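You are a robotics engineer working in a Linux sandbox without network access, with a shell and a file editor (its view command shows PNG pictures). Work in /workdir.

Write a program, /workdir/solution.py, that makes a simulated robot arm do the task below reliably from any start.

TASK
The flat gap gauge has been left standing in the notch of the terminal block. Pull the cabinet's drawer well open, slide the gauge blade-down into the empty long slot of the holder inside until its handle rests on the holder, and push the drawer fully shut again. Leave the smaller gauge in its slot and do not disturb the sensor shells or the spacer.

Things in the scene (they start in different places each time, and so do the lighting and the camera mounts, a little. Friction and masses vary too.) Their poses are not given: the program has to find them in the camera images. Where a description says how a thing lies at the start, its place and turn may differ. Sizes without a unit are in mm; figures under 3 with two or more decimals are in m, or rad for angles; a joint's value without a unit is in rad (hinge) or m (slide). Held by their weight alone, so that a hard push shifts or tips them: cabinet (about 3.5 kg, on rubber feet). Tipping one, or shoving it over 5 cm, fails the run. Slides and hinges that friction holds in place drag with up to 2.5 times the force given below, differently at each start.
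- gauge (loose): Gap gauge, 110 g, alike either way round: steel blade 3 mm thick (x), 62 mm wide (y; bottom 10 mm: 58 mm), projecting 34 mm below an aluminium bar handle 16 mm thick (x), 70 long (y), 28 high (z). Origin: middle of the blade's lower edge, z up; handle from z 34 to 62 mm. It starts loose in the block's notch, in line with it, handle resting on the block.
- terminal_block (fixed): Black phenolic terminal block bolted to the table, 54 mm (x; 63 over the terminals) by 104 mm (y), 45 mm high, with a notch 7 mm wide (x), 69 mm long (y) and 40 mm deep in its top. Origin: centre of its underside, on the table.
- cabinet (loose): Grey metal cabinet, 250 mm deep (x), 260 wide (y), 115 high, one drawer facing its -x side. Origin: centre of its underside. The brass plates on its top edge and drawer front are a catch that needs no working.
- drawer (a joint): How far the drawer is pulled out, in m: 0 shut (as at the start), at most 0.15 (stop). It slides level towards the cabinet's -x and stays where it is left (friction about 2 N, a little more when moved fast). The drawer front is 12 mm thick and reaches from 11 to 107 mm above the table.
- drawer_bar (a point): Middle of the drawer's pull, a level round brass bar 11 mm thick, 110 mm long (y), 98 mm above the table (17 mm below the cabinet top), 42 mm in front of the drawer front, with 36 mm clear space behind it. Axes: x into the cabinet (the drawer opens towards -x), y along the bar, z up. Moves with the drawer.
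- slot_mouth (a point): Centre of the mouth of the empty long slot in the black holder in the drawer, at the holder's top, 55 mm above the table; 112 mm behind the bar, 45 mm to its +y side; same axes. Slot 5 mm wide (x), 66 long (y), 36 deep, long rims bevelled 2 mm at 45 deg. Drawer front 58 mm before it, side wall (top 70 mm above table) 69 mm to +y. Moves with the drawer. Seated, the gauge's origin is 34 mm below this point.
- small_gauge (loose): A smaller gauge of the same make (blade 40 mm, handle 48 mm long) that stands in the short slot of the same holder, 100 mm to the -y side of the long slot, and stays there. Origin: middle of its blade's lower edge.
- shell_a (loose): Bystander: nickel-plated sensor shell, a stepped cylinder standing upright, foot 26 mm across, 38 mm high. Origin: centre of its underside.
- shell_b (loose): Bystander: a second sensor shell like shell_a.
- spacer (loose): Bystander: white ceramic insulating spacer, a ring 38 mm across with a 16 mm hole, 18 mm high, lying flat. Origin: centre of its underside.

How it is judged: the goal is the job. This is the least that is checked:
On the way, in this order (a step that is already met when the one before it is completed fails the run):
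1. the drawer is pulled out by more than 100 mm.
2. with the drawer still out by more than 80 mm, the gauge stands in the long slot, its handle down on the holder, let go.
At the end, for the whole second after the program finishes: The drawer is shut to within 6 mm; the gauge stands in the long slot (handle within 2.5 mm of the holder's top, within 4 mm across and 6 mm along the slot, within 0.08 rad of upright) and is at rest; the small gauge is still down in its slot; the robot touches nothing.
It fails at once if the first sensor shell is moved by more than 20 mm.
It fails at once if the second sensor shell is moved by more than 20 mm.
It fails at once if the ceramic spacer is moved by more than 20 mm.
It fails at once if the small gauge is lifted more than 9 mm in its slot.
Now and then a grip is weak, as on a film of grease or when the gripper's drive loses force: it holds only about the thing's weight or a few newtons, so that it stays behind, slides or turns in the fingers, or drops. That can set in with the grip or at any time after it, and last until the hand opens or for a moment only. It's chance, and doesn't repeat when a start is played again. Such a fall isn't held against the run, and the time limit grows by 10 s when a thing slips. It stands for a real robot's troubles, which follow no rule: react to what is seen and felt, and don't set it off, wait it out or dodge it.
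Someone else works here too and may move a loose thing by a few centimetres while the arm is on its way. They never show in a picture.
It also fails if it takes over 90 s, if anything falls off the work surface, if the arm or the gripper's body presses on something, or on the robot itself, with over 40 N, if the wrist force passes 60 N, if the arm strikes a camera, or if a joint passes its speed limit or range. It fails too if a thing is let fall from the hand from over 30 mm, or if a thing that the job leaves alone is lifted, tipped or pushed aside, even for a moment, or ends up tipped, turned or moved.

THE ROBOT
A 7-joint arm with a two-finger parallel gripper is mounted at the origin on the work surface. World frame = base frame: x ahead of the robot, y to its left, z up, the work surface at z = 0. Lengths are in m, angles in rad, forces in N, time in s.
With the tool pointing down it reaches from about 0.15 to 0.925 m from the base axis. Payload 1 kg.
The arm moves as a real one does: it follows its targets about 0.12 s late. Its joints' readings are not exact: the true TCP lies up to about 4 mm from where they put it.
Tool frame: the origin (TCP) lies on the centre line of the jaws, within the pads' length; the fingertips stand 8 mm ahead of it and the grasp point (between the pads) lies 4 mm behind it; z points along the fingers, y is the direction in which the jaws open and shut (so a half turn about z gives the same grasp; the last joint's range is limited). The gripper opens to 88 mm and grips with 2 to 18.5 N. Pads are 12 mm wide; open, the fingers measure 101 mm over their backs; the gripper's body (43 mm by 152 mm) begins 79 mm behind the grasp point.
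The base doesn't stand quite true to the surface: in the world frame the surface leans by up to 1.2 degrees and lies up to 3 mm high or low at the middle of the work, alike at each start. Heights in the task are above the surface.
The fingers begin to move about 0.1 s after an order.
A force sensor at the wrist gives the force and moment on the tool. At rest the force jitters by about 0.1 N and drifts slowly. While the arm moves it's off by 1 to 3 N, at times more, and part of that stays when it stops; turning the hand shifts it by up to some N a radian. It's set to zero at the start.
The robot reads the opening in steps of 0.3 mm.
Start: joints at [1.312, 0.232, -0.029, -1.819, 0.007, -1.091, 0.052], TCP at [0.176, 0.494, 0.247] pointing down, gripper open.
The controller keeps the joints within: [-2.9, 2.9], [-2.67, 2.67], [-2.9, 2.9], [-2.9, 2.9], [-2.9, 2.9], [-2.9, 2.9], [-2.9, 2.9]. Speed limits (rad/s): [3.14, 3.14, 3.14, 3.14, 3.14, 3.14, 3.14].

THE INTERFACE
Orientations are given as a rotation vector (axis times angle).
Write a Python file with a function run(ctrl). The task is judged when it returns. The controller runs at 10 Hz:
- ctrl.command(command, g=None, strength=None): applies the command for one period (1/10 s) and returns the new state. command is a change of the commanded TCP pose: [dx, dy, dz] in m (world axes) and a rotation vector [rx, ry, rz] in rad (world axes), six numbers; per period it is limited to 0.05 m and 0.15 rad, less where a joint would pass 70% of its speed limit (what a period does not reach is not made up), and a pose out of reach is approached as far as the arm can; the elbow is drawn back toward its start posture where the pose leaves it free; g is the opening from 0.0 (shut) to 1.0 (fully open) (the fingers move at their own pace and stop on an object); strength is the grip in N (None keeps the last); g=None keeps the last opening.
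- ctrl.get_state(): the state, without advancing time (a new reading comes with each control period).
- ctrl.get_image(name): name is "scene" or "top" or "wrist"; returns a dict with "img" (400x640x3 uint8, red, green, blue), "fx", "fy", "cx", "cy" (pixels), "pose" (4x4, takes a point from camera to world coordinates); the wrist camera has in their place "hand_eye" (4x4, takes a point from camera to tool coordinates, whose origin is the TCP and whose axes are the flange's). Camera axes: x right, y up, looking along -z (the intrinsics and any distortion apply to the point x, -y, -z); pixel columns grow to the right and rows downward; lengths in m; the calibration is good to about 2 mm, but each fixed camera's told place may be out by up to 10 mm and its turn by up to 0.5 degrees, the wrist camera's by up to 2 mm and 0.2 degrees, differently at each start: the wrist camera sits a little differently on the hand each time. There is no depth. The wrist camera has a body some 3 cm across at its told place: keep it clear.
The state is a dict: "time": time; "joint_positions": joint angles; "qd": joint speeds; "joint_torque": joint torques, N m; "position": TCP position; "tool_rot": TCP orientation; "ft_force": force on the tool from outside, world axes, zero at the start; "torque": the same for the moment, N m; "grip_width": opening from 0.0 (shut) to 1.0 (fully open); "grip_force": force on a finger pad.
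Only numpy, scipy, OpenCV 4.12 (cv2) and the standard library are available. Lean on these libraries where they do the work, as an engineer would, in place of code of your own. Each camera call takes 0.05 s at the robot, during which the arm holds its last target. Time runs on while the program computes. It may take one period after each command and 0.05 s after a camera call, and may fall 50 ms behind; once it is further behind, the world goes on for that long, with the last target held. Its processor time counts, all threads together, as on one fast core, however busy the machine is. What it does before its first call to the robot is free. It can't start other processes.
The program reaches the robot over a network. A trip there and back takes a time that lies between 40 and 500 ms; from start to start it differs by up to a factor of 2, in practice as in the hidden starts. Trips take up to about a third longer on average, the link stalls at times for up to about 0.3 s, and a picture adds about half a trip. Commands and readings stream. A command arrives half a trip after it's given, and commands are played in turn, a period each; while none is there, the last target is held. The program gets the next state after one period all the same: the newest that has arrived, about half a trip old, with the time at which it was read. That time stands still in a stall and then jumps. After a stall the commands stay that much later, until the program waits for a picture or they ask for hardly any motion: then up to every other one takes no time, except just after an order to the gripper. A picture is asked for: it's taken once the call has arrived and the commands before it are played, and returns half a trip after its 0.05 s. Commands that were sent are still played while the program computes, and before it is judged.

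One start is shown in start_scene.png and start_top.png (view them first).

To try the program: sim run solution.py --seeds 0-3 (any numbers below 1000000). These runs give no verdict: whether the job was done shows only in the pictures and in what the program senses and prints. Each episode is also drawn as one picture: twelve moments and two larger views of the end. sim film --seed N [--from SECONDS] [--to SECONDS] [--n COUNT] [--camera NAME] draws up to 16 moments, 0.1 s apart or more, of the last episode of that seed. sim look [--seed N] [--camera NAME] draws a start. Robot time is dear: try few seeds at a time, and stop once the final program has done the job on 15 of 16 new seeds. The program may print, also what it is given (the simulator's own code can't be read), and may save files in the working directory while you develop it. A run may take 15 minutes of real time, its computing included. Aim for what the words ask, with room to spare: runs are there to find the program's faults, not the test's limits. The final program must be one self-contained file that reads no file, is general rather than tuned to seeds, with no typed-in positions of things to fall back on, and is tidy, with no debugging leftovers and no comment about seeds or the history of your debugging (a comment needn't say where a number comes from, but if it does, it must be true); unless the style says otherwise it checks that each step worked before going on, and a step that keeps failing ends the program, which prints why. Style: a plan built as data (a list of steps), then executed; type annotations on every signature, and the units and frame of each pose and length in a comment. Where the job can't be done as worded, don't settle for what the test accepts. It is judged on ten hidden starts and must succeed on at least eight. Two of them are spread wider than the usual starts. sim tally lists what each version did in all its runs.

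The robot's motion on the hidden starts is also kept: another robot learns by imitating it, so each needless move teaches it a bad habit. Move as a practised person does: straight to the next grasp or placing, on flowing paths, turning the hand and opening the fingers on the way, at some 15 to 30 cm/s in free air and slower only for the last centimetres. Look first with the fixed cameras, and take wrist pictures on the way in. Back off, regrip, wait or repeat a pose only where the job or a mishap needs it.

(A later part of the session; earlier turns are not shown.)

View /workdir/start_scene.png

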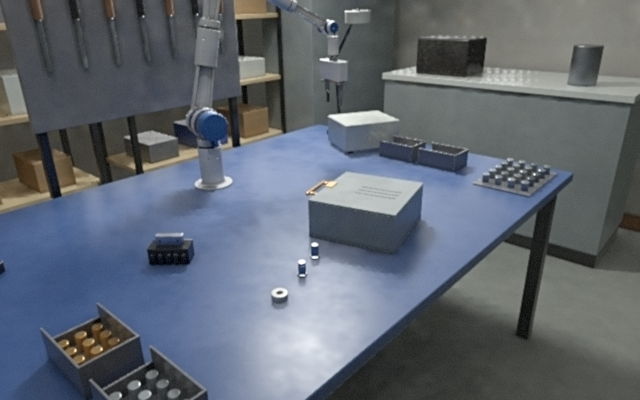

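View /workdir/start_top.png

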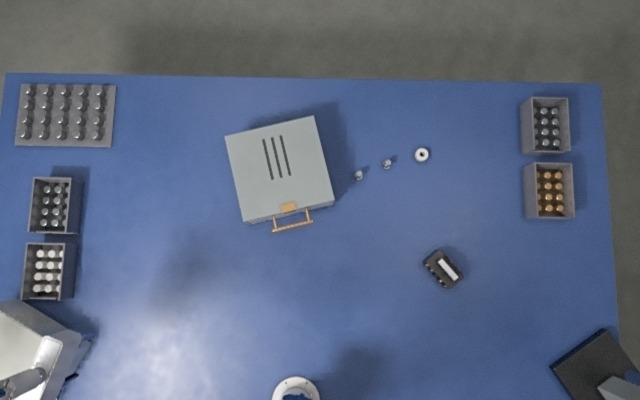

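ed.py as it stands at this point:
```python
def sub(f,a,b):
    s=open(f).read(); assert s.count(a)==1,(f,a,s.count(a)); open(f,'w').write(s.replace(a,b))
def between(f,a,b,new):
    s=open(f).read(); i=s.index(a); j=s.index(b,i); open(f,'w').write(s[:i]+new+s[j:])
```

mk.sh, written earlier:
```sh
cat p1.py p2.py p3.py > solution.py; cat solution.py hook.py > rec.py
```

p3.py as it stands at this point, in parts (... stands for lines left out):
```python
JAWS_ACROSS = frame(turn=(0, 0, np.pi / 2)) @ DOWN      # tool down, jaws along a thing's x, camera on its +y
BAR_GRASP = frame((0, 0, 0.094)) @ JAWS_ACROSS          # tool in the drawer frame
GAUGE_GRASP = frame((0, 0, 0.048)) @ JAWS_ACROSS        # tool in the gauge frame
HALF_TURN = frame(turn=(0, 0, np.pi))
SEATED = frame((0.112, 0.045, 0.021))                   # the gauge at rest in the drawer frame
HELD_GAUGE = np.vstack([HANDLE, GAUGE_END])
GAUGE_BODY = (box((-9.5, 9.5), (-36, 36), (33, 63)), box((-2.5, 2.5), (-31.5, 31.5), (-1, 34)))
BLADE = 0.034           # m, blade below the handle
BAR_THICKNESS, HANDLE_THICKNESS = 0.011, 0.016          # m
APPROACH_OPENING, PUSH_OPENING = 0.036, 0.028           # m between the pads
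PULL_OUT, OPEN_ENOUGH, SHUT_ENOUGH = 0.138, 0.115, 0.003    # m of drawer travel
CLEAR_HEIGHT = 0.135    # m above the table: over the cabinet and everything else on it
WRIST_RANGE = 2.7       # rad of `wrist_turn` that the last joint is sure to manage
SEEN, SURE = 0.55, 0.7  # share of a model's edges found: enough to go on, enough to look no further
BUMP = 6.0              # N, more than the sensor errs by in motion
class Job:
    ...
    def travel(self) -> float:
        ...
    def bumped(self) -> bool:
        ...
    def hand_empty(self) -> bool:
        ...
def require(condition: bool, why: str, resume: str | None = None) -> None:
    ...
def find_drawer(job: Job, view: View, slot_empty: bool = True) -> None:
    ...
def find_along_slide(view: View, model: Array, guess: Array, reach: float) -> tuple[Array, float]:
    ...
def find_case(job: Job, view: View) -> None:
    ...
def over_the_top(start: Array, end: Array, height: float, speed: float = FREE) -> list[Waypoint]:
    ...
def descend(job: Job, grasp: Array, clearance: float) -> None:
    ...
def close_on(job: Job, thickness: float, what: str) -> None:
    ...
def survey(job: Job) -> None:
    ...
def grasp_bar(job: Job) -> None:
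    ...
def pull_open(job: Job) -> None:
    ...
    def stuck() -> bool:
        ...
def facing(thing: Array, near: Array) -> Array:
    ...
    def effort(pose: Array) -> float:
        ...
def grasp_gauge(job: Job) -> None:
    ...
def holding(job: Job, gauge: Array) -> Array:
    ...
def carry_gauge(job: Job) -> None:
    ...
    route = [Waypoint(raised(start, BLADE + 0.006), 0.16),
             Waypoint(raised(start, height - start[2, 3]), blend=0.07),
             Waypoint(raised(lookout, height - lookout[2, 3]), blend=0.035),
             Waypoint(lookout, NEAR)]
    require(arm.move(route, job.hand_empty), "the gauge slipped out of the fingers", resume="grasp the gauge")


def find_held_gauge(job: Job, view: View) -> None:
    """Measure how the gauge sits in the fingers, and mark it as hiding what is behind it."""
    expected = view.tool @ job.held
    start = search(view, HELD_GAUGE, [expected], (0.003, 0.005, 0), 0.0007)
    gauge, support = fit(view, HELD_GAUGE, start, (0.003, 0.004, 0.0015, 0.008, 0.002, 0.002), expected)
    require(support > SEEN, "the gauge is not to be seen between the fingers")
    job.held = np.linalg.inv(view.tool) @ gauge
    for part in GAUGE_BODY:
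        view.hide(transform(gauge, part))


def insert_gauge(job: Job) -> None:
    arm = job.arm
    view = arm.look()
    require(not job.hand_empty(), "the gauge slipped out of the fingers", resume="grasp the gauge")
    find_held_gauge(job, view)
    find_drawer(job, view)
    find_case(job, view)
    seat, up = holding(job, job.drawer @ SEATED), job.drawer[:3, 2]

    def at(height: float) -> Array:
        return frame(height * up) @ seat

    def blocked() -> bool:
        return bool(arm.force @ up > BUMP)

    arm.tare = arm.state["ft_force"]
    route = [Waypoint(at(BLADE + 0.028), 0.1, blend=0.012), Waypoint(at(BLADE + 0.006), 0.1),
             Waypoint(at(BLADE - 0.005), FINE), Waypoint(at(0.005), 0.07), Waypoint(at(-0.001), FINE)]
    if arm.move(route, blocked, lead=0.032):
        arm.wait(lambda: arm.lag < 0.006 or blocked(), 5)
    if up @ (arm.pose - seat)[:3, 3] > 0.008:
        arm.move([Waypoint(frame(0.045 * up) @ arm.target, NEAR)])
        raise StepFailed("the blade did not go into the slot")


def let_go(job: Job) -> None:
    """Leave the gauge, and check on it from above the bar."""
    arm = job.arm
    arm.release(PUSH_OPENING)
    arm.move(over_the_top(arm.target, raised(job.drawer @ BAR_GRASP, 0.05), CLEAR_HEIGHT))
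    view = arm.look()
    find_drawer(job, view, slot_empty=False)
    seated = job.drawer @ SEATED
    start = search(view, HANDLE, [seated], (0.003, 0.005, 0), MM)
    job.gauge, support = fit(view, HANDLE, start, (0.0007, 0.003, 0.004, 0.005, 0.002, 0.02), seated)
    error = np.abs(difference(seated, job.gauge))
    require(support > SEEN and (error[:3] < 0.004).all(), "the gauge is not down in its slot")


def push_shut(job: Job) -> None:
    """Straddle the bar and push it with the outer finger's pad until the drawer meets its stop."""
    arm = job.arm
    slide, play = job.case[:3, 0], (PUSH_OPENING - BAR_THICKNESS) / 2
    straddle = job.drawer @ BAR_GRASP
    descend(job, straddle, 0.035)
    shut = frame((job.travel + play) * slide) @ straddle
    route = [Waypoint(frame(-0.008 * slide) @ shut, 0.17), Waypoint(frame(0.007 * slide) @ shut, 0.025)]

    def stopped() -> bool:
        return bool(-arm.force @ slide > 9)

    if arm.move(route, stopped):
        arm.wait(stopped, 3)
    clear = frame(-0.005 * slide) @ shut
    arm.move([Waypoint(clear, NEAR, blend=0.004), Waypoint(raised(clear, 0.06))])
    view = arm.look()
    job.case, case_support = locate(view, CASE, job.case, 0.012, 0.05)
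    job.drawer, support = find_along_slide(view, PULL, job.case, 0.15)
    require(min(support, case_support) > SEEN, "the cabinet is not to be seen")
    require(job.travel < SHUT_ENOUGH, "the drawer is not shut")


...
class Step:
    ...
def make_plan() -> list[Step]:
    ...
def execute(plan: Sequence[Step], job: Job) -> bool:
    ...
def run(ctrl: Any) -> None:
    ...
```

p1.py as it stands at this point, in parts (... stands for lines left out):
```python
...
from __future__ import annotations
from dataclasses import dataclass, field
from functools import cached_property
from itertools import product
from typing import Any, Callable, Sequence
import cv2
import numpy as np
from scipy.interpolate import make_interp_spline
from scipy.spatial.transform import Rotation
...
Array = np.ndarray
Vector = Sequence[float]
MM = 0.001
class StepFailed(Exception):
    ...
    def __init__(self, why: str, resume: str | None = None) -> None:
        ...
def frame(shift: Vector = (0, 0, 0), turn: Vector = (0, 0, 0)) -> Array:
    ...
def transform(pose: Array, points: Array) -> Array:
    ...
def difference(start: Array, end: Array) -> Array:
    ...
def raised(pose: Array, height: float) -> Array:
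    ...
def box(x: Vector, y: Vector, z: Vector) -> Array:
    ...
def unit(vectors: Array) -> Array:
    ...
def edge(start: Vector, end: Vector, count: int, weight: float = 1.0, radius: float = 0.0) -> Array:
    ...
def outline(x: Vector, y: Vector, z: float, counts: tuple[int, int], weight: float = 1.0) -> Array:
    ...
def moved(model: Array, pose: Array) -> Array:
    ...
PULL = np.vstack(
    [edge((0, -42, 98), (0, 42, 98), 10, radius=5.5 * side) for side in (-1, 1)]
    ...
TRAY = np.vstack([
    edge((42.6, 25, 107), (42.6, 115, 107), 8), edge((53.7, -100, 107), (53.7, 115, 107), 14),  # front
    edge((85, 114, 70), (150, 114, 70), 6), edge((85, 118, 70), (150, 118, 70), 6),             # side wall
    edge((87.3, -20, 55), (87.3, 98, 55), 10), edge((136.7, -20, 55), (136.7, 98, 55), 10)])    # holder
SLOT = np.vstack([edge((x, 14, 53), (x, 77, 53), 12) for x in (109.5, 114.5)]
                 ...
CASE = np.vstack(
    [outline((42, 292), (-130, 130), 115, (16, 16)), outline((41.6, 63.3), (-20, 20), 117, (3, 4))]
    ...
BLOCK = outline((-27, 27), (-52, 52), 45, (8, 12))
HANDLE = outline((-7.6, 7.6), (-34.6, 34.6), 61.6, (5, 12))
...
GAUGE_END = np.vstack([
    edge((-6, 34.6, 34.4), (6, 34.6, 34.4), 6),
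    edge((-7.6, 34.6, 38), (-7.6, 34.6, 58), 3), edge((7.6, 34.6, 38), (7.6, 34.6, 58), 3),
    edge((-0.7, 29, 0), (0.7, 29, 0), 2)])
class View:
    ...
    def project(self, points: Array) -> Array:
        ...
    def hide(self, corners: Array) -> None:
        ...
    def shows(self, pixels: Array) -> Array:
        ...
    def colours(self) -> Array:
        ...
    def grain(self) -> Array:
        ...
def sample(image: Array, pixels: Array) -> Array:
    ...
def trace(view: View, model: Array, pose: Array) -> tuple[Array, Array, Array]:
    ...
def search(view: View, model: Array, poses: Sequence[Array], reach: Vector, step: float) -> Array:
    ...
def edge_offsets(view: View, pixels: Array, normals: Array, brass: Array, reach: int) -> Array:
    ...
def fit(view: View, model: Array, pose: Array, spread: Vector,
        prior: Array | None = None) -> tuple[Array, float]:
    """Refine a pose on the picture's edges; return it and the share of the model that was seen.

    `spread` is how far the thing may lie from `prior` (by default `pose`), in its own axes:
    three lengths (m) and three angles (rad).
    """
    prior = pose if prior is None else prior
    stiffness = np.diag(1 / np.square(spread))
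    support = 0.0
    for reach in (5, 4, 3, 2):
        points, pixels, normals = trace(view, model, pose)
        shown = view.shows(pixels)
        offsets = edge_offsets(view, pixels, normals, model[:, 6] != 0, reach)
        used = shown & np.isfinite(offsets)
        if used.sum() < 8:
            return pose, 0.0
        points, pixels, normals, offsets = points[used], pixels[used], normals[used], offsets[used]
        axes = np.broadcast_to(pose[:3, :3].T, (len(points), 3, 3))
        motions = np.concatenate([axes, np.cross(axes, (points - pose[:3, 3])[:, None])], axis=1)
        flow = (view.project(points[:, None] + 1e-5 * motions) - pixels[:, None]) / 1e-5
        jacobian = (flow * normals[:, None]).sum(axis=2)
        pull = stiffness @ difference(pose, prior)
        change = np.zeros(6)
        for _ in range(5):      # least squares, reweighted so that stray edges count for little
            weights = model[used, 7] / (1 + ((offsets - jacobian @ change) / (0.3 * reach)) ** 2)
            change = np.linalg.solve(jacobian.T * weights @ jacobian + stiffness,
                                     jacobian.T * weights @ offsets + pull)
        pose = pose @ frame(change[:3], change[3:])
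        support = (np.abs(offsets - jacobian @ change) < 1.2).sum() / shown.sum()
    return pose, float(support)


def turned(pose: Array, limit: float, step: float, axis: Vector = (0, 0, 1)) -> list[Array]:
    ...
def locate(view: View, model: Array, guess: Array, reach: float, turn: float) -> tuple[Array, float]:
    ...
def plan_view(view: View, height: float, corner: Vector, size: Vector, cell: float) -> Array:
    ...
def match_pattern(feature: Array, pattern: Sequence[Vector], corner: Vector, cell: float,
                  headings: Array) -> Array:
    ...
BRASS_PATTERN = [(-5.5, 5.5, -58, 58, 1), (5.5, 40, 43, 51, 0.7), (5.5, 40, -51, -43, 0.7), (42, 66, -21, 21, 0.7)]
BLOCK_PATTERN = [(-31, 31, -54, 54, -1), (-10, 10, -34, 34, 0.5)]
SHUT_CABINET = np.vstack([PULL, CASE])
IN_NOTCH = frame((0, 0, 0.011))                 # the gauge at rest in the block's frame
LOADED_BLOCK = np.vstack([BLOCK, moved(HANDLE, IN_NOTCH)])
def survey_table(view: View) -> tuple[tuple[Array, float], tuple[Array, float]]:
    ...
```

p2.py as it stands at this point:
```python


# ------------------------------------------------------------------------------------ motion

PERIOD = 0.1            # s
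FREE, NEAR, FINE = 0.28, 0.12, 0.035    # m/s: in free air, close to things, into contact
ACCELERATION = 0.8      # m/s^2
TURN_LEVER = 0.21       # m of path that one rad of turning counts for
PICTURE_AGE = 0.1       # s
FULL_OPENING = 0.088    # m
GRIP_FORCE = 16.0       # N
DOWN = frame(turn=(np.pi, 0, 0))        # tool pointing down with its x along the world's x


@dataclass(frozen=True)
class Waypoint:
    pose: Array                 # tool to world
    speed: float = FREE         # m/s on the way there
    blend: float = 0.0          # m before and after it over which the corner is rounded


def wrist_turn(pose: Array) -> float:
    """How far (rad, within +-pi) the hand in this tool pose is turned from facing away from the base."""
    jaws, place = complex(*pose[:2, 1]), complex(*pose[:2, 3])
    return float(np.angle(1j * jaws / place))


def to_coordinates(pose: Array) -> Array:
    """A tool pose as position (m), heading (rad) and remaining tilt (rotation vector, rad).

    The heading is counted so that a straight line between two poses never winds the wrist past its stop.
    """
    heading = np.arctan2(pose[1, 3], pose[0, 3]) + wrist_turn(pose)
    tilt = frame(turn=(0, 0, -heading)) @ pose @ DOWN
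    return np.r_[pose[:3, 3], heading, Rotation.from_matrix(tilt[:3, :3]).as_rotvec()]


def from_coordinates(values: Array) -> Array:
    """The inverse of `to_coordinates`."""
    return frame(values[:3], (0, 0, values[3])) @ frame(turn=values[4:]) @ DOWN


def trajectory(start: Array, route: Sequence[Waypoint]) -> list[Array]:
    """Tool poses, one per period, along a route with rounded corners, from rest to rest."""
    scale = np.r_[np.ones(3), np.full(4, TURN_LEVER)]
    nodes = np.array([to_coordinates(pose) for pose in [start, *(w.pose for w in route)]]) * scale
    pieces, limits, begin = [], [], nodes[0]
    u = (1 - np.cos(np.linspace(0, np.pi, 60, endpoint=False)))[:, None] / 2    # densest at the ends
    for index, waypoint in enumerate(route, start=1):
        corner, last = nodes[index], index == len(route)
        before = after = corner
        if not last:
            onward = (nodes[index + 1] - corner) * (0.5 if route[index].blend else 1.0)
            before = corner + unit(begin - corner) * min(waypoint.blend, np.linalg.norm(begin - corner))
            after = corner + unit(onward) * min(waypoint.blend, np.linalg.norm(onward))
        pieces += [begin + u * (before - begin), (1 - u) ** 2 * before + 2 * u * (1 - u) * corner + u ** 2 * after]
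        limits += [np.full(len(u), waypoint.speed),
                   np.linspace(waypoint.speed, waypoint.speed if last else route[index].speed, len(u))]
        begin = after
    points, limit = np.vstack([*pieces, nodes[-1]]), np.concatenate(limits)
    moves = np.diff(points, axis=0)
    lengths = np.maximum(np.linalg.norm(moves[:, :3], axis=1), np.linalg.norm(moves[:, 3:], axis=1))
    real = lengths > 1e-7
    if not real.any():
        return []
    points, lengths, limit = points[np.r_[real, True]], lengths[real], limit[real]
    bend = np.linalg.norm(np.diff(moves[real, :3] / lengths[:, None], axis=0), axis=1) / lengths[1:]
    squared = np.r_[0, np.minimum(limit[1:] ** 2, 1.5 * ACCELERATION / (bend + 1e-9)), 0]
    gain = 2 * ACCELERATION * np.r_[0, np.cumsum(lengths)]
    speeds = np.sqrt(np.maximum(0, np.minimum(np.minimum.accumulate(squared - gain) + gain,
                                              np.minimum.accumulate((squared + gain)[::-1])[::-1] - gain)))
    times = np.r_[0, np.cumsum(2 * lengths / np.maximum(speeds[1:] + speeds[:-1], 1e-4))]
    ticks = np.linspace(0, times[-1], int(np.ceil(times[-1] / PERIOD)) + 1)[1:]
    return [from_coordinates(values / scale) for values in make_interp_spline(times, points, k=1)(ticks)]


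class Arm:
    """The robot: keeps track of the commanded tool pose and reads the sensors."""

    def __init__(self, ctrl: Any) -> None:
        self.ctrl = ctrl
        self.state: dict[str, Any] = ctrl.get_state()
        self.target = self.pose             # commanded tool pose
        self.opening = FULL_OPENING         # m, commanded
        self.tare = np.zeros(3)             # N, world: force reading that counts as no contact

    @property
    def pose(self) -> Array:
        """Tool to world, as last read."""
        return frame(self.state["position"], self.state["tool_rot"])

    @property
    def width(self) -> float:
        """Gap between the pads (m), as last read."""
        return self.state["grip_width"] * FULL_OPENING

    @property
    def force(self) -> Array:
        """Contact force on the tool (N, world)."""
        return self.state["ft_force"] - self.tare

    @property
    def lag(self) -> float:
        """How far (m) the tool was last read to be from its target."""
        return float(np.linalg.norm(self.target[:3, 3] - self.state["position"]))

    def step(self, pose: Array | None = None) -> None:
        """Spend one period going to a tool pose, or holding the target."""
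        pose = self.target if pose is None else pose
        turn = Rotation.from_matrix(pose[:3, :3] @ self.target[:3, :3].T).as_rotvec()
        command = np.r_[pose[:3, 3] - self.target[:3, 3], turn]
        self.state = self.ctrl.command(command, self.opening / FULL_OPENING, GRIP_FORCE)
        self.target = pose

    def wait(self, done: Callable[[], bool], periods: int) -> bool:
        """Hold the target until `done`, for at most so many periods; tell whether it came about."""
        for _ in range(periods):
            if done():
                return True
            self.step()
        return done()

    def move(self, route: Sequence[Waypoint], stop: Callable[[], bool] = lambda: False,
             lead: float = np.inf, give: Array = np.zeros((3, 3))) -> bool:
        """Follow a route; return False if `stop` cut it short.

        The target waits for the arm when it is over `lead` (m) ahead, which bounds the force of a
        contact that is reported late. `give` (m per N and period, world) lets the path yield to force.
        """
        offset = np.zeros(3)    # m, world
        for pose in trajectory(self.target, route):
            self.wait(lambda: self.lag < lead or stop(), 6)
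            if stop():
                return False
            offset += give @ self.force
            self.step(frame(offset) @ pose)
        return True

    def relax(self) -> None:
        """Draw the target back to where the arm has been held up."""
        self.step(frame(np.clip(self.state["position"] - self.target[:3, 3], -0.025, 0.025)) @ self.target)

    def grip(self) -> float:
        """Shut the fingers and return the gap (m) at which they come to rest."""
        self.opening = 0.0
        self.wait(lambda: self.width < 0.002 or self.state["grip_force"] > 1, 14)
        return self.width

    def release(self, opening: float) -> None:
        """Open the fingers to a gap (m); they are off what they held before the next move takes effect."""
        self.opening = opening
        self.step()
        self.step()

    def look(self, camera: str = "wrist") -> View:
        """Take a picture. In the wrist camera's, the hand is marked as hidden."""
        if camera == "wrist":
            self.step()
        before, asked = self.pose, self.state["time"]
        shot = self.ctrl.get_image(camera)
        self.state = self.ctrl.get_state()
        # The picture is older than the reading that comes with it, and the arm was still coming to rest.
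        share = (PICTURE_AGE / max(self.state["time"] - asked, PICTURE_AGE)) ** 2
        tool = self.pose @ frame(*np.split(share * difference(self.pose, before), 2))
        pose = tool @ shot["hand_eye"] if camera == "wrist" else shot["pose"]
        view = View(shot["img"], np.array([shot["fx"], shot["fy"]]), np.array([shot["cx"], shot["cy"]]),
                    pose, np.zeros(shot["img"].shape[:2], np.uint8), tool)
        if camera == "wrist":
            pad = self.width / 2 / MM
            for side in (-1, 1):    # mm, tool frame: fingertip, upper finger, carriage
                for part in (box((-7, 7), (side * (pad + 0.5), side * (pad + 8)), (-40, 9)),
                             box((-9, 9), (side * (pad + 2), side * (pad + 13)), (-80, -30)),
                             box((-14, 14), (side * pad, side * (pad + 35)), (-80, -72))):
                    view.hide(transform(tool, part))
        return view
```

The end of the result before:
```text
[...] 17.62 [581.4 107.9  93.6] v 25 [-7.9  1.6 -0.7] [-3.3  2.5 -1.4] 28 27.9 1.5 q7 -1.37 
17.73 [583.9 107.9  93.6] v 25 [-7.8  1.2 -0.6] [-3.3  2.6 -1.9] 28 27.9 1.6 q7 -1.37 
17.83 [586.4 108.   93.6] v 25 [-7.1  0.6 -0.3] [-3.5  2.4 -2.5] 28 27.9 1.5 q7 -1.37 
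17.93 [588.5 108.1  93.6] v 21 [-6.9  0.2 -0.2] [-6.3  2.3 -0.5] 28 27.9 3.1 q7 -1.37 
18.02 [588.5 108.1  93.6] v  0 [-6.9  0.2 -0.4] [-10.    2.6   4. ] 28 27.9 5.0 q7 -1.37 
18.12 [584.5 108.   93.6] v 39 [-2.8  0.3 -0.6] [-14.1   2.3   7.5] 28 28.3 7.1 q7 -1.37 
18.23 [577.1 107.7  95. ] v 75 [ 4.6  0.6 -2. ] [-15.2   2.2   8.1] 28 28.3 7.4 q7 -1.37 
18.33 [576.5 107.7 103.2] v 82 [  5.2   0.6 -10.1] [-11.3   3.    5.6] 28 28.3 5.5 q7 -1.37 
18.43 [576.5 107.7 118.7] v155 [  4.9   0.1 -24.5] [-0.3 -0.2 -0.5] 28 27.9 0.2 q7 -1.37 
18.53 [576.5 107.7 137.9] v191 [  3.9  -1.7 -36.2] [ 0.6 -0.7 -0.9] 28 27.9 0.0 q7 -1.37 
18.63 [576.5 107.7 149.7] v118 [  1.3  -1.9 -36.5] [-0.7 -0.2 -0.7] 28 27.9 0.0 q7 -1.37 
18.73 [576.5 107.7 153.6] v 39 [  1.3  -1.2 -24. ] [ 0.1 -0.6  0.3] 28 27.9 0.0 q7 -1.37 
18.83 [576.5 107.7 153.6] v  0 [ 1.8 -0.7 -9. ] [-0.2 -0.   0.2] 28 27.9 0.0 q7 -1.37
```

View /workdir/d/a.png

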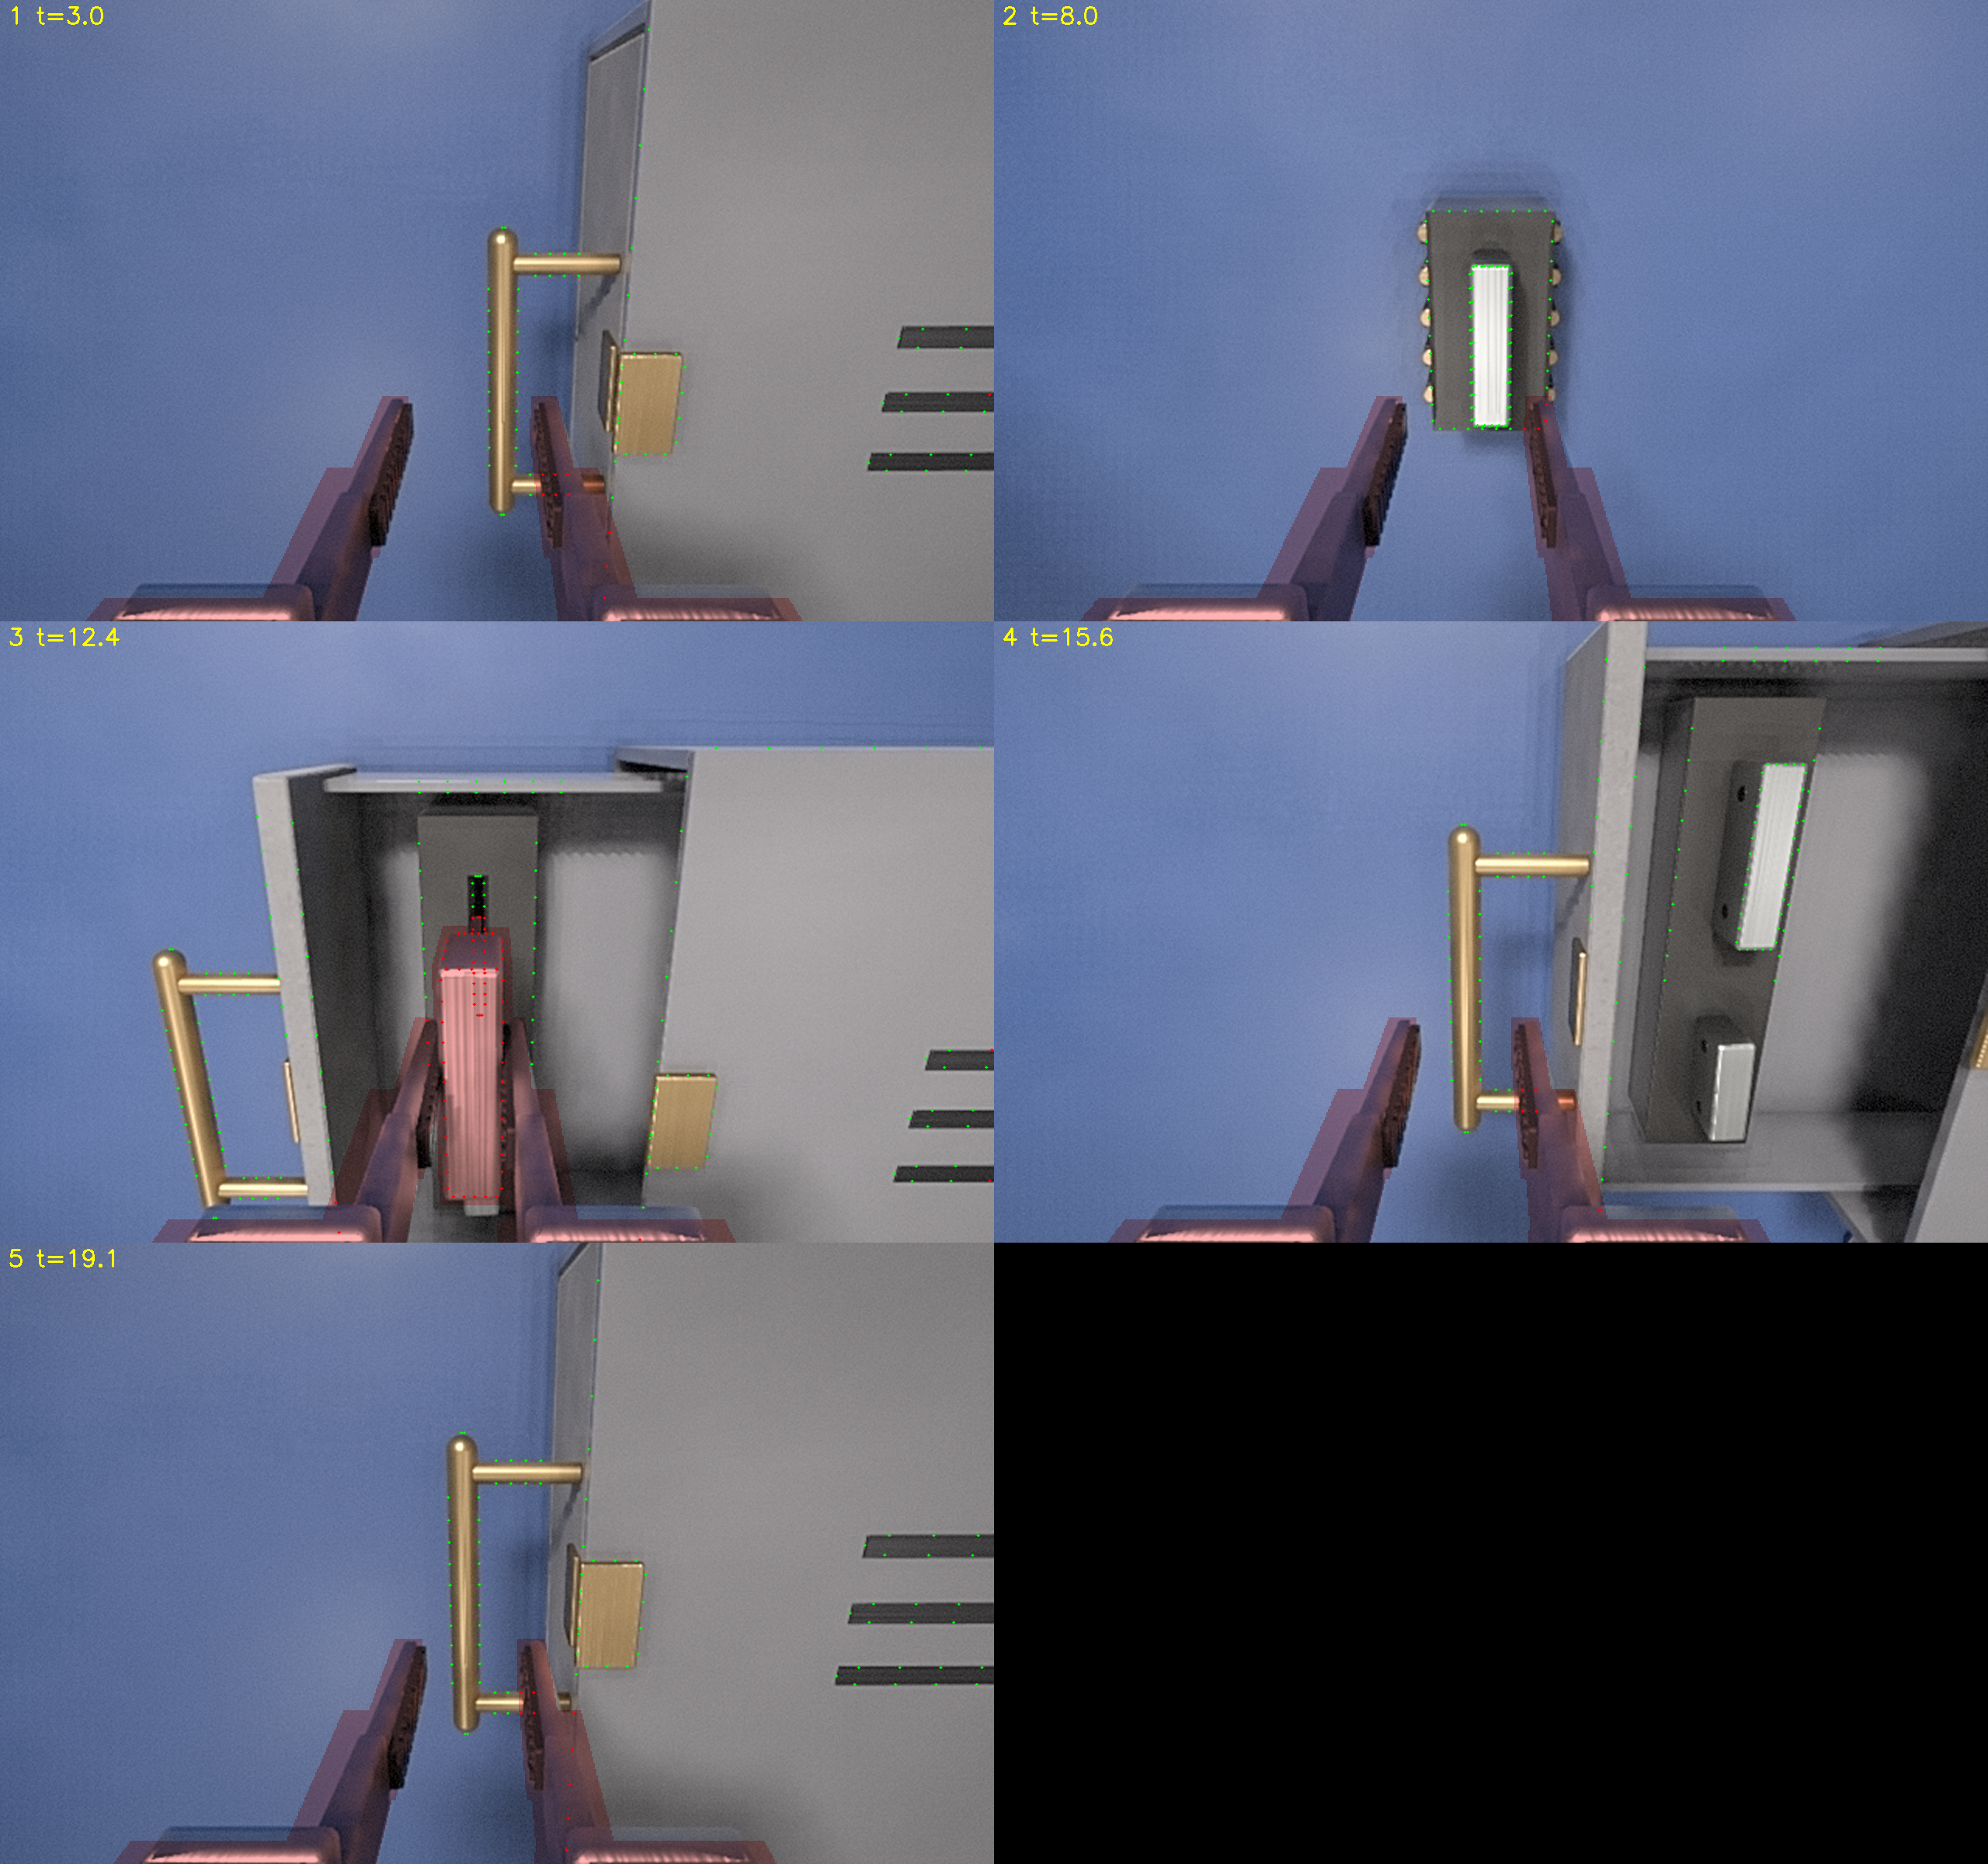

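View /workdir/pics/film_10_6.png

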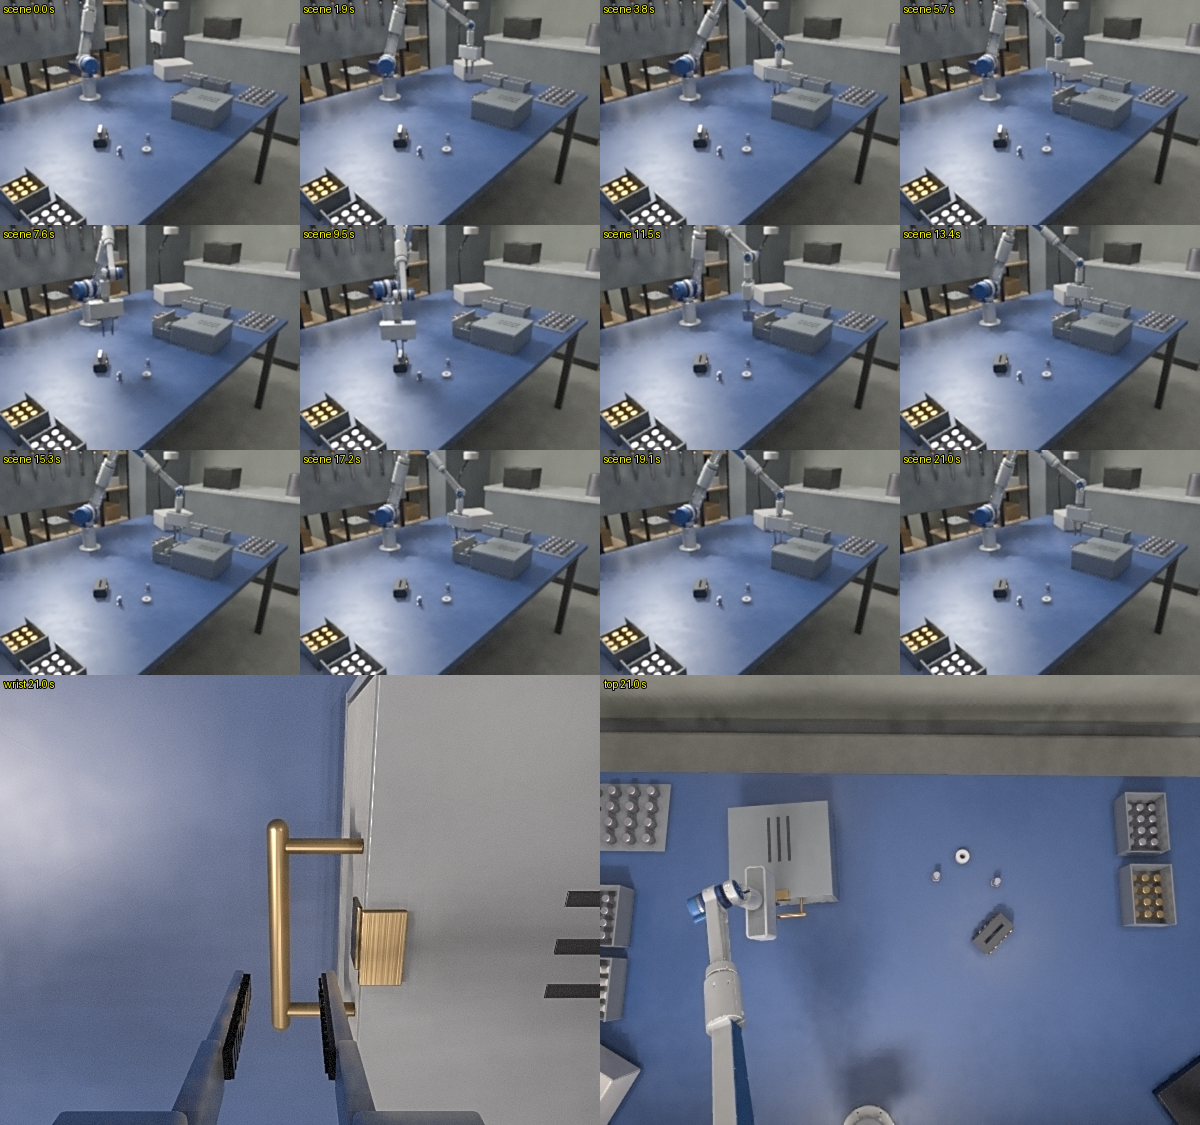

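```bash
cd /workdir; python3 - <<'E'
from ed import *
between('p3.py','def find_held_gauge','def let_go','''def find_held_gauge(job: Job, view: View) -> None:
    """Measure how the gauge sits in the fingers, and mark it as hiding what is behind it."""
    expected = view.tool @ job.held
    start = search(view, HELD_GAUGE, [expected], (0.003, 0.005, 0), 0.0007)
    gauge, support = fit(view, HELD_GAUGE, start, (0.003, 0.004, 0.0015, 0.008, 0.002, 0.002), expected)
    if support < SURE:      # it may have slid or turned about the pads
        pivot = frame(GAUGE_GRASP[:3, 3])
        poses = [pose @ np.linalg.inv(pivot) for pose in turned(gauge @ pivot, 0.8, 0.04, (1, 0, 0))]
        start = search(view, HELD_GAUGE, poses, (0, 0.024, 0.024), 0.0012)
        slipped = fit(view, HELD_GAUGE, start, (0.002, 0.005, 0.005, 0.05, 0.002, 0.002))
        gauge, support = max((gauge, support + 0.05), slipped, key=lambda found: found[1])
    require(support > SEEN, "the gauge is not to be seen between the fingers")
    job.held = np.linalg.inv(view.tool) @ gauge
    for part in GAUGE_BODY:
        view.hide(transform(gauge, part))


def insert_gauge(job: Job) -> None:
    arm = job.arm
    view = arm.look()
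    require(not job.hand_empty(), "the gauge slipped out of the fingers", resume="grasp the gauge")
    find_held_gauge(job, view)
    find_drawer(job, view)
    find_case(job, view)
    seat, up = holding(job, job.drawer @ SEATED), job.drawer[:3, 2]

    def at(height: float) -> Array:
        return frame(height * up) @ seat

    def stop() -> bool:
        near_seat = up @ (arm.pose - seat)[:3, 3] < 0.005
        return bool(arm.force @ up > (2.5 if near_seat else 4.5)) or job.hand_empty()

    arm.tare = arm.state["ft_force"]
    route = [Waypoint(at(BLADE + 0.028), 0.1, blend=0.012), Waypoint(at(BLADE + 0.006), 0.1),
             Waypoint(at(BLADE - 0.005), FINE), Waypoint(at(0.002), 0.06), Waypoint(at(-0.004), 0.012)]
    arm.move(route, stop, lead=0.032)
    if up @ (arm.pose - seat)[:3, 3] > 0.008:
        arm.move([Waypoint(at(BLADE + 0.045), NEAR)])
        raise StepFailed("the blade did not go into the slot")


''')
sub('p3.py',"Waypoint(frame(0.007 * slide) @ shut, 0.025)","Waypoint(frame(0.006 * slide) @ shut, 0.025)")
sub('p3.py',"Waypoint(frame(-0.008 * slide) @ shut, 0.17)","Waypoint(frame(-0.004 * slide) @ shut, 0.17)")
sub('p1.py',"< 1.2).sum()","< 1.4).sum()")
sub('p2.py',"(-80, -72)","(-80, -68)")
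E
sh mk.sh; sim run rec.py --seeds 8-15 | grep -v -e drawn
```

```text
seed 8: ran (21.19 s, 0.23 s of it while the program computed)
  peaks (forces smoothed over 0.04 s; joint_speed as a share of its limit): {'wrist_N': 12.42, 'joint_speed': 0.31}
  printed:
        0.2 survey                       sup [0.97, 0.91] F [0. 0. 0.] [0. 0. 0.] travel 0.0 w 88.1 
        3.9 grasp the bar                sup [0.84] F [-0.5 -1.5 -0.6] [1.3 1.1 1.3] travel 0.0 w 10.3 
        5.3 pull the drawer open         sup [] F [-0.5 -3.4 -1.9] [6.3 2.  3.9] travel 135.9 w 10.3 
        9.3 grasp the gauge              sup [0.87, 1.0] F [-1.1 -0.7 -1.1] [1.5 1.1 3.6] travel 135.9 w 16.0 
       12.2 carry the gauge to the slot  sup [] F [-1.4 -1.2 -2. ] [1.8 1.4 3.1] travel 135.9 w 16.0 
       14.5 slide the gauge in           sup [0.8, 0.9, 0.86] F [ 0.  -0.7 -1.6] [1.3 1.1 0.2] travel 134.6 w 16.0 [-0.2 -1.2 -0.4  4.2 -0.  -0. ]
       16.3 let go                       sup [0.91, 1.0] F [-1.1 -1.  -1.1] [1.4 0.6 9. ] travel 134.6 w 27.9 [ 0.4 -0.4  1.3  1.1  0.  -9.3]
       19.8 push the drawer shut         sup [0.81, 0.81] F [-10.1  -2.1  -0.5] [1.8 2.4 7.6] travel -1.7 w 27.9 
    OK
    d/run_84673.pkl
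seed 9: ran (21.64 s, 0.08 s of it while the program computed)
  peaks (forces smoothed over 0.04 s; joint_speed as a share of its limit): {'wrist_N': 13.33, 'joint_speed': 0.29}
  printed:
        0.2 survey                       sup [0.95, 0.96] F [0. 0. 0.] [0. 0. 0.] travel 0.0 w 88.1 
        4.0 grasp the bar                sup [0.94] F [-5.2 -0.8 -1. ] [1.4 1.3 6.5] travel 0.0 w 10.3 
        5.5 pull the drawer open         sup [] F [-5.1 -2.2 -3.7] [5.4 2.8 7.3] travel 137.1 w 10.3 
        9.7 grasp the gauge              sup [0.84, 0.97] F [-1.4 -1.2 -1.3] [1.  1.9 1.6] travel 137.1 w 16.0 
       12.8 carry the gauge to the slot  sup [] F [-1.6 -1.7 -2.8] [1.  1.9 1.3] travel 137.1 w 16.0 
       15.0 slide the gauge in           sup [0.95, 0.86, 0.84] F [-0.4 -0.2 -1.4] [0.3 0.6 0. ] travel 133.8 w 16.0 [ 2.3 -1.9  0.2 -3.2  0.1  0.1]
       16.8 let go                       sup [0.88, 0.85] F [-1.1 -0.6 -0.9] [0.6 1.6 4.6] travel 133.8 w 27.9 [ 0.4  0.5 -1.4  0.5  0.3 -7.5]
       20.3 push the drawer shut         sup [0.89, 0.67] F [-12.3  -0.7  -2.5] [0.1 2.2 5.5] travel -0.6 w 27.9 
    OK
    d/run_54089.pkl
seed 10: ran (21.43 s, 0.16 s of it while the program computed)
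  peaks (forces smoothed over 0.04 s; joint_speed as a share of its limit): {'wrist_N': 13.11, 'joint_speed': 0.25}
  printed:
        0.2 survey                       sup [0.95, 0.92] F [0. 0. 0.] [0. 0. 0.] travel -0.0 w 88.1 
        4.3 grasp the bar                sup [0.99] F [-0.6 -1.  -0.9] [1.3 0.9 1.5] travel -0.0 w 10.3 
        5.9 pull the drawer open         sup [] F [ 0.  -2.4 -3.5] [6.9 0.5 6.6] travel 135.8 w 10.3 
        9.8 grasp the gauge              sup [0.94, 1.0] F [-1.1 -1.8 -0.9] [3.9 1.6 5.2] travel 135.8 w 16.0 
       12.4 carry the gauge to the slot  sup [] F [-1.1 -1.6 -3.3] [1.7 0.8 2.2] travel 135.8 w 16.0 
       14.7 slide the gauge in           sup [0.79, 0.98, 0.8] F [-0.8 -0.9 -1.7] [0.3 0.5 0. ] travel 135.9 w 16.0 [-0.4 -2.4  0.1 -3.8  0.1 -0.2]
       16.6 let go                       sup [0.89, 0.91] F [-1.8 -1.6 -1.7] [1.2 0.4 8. ] travel 135.9 w 27.9 [ 0.2 -1.   0.9  0.8 -0.  -3.8]
       20.0 push the drawer shut         sup [0.93, 1.0] F [-10.2  -0.8  -0.5] [0.4 3.6 8. ] travel -1.0 w 27.9 
    OK
    d/run_9114.pkl
seed 11: ran (21.91 s, 0.1 s of it while the program computed)
  peaks (forces smoothed over 0.04 s; joint_speed as a share of its limit): {'wrist_N': 13.58, 'joint_speed': 0.23}
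  printed:
        0.2 survey                       sup [0.95, 0.96] F [0. 0. 0.] [0. 0. 0.] travel 0.0 w 88.1 
        3.6 grasp the bar                sup [0.9] F [-3.8 -1.8 -1.2] [0.7 1.  4.7] travel 0.0 w 10.3 
        5.1 pull the drawer open         sup [] F [-3.8 -5.1 -4. ] [4.6 2.3 5.7] travel 137.3 w 10.3 
        9.8 grasp the gauge              sup [0.94, 1.0] F [-1.1 -1.  -1.2] [1.2 0.9 3.1] travel 137.3 w 16.0 
       13.1 carry the gauge to the slot  sup [] F [-1.1 -0.8 -2. ] [1.  1.3 3.8] travel 137.3 w 16.0 
       15.3 slide the gauge in           sup [0.97, 0.91, 0.84] F [-0.6 -0.6 -1.4] [0.5 0.8 0. ] travel 134.0 w 16.0 [ 1.4 -1.9 -0.6 -2.8 -0.  -0.2]
       17.1 let go                       sup [0.81, 1.0] F [-1.7 -1.  -0.5] [1.4 0.8 7.9] travel 134.0 w 27.9 [ 0.4  0.5  0.4  0.7  0.1 -3.4]
       20.6 push the drawer shut         sup [0.7, 0.86] F [-11.3  -1.1  -1.5] [0.7 3.4 7.4] travel -1.5 w 27.9 
    OK
    d/run_21285.pkl
seed 12: ran (21.46 s, 0.06 s of it while the program computed)
  peaks (forces smoothed over 0.04 s; joint_speed as a share of its limit): {'wrist_N': 11.77, 'joint_speed': 0.25}
  printed:
        0.1 survey                       sup [0.86, 0.95] F [0. 0. 0.] [0. 0. 0.] travel 0.0 w 88.1 
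        3.4 grasp the bar                sup [0.9] F [-1.5 -1.4 -0.8] [0.9 1.2 1.5] travel 0.0 w 10.3 
        4.8 pull the drawer open         sup [] F [-1.1 -3.8 -2.3] [4.4 3.  3.6] travel 137.7 w 10.3 
        9.5 grasp the gauge              sup [0.67, 0.85] F [-1.  -1.5 -1.1] [0.7 0.9 4.2] travel 137.7 w 16.0 
       12.9 carry the gauge to the slot  sup [] F [-1.4 -1.1 -2. ] [1.2 0.8 3.2] travel 137.7 w 16.0 
       15.0 slide the gauge in           sup [0.78, 0.95, 0.84] F [-0.6 -0.9 -1.3] [0.5 0.5 0. ] travel 136.2 w 16.0 [ 1.3 -1.9 -0.9  2.3  0.2  0.7]
       16.7 let go                       sup [0.97, 1.0] F [-2.2 -1.2 -0.3] [1.1 0.5 8.4] travel 136.2 w 27.9 [-0.1  0.2 -0.9  0.3 -0.2 -2.8]
       20.1 push the drawer shut         sup [0.78, 1.0] F [-10.3  -1.4  -1.5] [0.1 3.5 6.6] travel -1.0 w 27.9 
    OK
    d/run_97904.pkl
seed 13: ran (20.77 s, 0.12 s of it while the program computed)
  peaks (forces smoothed over 0.04 s; joint_speed as a share of its limit): {'wrist_N': 15.12, 'joint_speed': 0.24}
  printed:
        0.1 survey                       sup [0.95, 0.93] F [0. 0. 0.] [0. 0. 0.] travel -0.0 w 88.1 
        4.0 grasp the bar                sup [0.94] F [-4.  -1.8 -1. ] [1.5 1.5 8.1] travel -0.0 w 10.3 
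        5.3 pull the drawer open         sup [] F [-4.1 -2.7 -5.7] [7.7 1.4 5.6] travel 133.9 w 10.3 
        9.4 grasp the gauge              sup [0.93, 0.94] F [-1.5 -1.4 -1.4] [1.4 1.1 3.3] travel 133.9 w 16.0 
       12.1 carry the gauge to the slot  sup [] F [-1.6 -1.3 -2.5] [1.4 2.1 4. ] travel 133.9 w 16.0 
       14.2 slide the gauge in           sup [0.87, 0.94, 0.87] F [-0.3 -0.6 -1.3] [0.6 0.7 0. ] travel 131.6 w 16.0 [ 2.3 -2.5 -1.1  2.2  0.1  0.3]
       16.1 let go                       sup [0.99, 1.0] F [-0.6 -0.8 -1.3] [1.2 1.  1.1] travel 131.6 w 27.9 [ 0.2  0.6  0.7  0.1  0.2 -9.7]
       19.4 push the drawer shut         sup [0.91, 0.95] F [-13.   -1.1  -1.1] [0.5 2.1 7.7] travel -1.1 w 27.9 
    OK
    d/run_72417.pkl
seed 14: ran (19.78 s, 0.1 s of it while the program computed)
  peaks (forces smoothed over 0.04 s; joint_speed as a share of its limit): {'wrist_N': 15.94, 'joint_speed': 0.31}
  printed:
        0.2 survey                       sup [0.85, 0.91] F [0. 0. 0.] [0. 0. 0.] travel -0.0 w 88.1 
        4.4 grasp the bar                sup [0.85] F [-6.  -1.  -1.2] [0.7 1.5 3.5] travel -0.0 w 12.6 
        5.8 pull the drawer open         sup [] F [-3.9 -3.6 -6.1] [5.2 0.5 5.7] travel 137.3 w 10.3 
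        8.9 grasp the gauge              sup [0.96, 1.0] F [-1.3 -0.5 -2. ] [0.8 1.  2.9] travel 137.3 w 16.0 
       10.9 carry the gauge to the slot  sup [] F [-1.  -0.6 -2.4] [1.2 0.9 2.1] travel 137.3 w 16.0 
       13.1 slide the gauge in           sup [0.82, 0.95, 0.74] F [-0.3 -0.4 -1.7] [0.5 0.7 0. ] travel 135.0 w 16.0 [ 2.  -1.   0.2  6.2  0.2  0.5]
       14.8 let go                       sup [1.0, 0.88] F [-0.8 -0.9 -1.2] [1.1 1.  2.5] travel 135.0 w 27.9 [ 0.3 -0.5 -1.6  0.4  0.2 -3.4]
       18.4 push the drawer shut         sup [0.72, 0.87] F [-13.4  -2.1  -0.7] [0.9 1.6 8.9] travel -1.1 w 27.9 
    OK
    d/run_63198.pkl
seed 15: ran (18.98 s, 0.16 s of it while the program computed)
  peaks (forces smoothed over 0.04 s; joint_speed as a share of its limit): {'wrist_N': 10.35, 'joint_speed': 0.24}
  printed:
        0.1 survey                       sup [0.84, 0.99] F [0. 0. 0.] [0. 0. 0.] travel 0.0 w 88.1 
        4.0 grasp the bar                sup [0.87] F [-1.6 -1.1 -1.6] [1.5 1.2 0.9] travel 0.0 w 10.3 
        5.5 pull the drawer open         sup [] F [ 0.  -3.8 -2.7] [6.5 0.8 4.4] travel 136.5 w 10.3 
        9.5 grasp the gauge              sup [0.8, 0.97] F [-1.3 -1.2 -0.7] [1.6 1.1 2.9] travel 136.5 w 16.0 
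       12.1 carry the gauge to the slot  sup [] F [-1.1 -1.1 -2.1] [1.6 1.3 3.4] travel 136.5 w 16.0 
       14.8 slide the gauge in           sup [0.6, 0.82, 0.86, 0.76] F [-2.9 -1.  -2.4] [0.5 0.4 4.3] travel 136.3 w 16.0 [  -1.9  -31.6  -17.4 -303.9   -0.1    0.6]
       16.4 let go                       sup [0.94, 0.32] F [-4.7 -2.4 -0.3] [0.5 1.6 9.9] travel 136.3 w 27.9 [ 0.1 -2.4  0.3  0.8  0.1 -8.3]
    16.4 s, let go: the gauge is not down in its slot
       17.1 let go                       sup [0.95, 0.35] F [-0.3 -0.1 -0. ] [0.  0.2 0.3] travel 136.3 w 27.9 [-0.  -5.3  2.7  0.9  0.  -6.9]
    17.1 s, let go: the gauge is not down in its slot
       17.6 let go                       sup [0.94, 0.32] F [-0.2 -0.1  0. ] [0.  0.  0.2] travel 136.3 w 27.9 [ 0.1 -3.   3.5  0.  -0.   8.5]
    17.6 s, let go: the gauge is not down in its slot
    Giving up: 'let go' failed 3 times.
    FAILED
    d/run_79925.pkl
8 run
```

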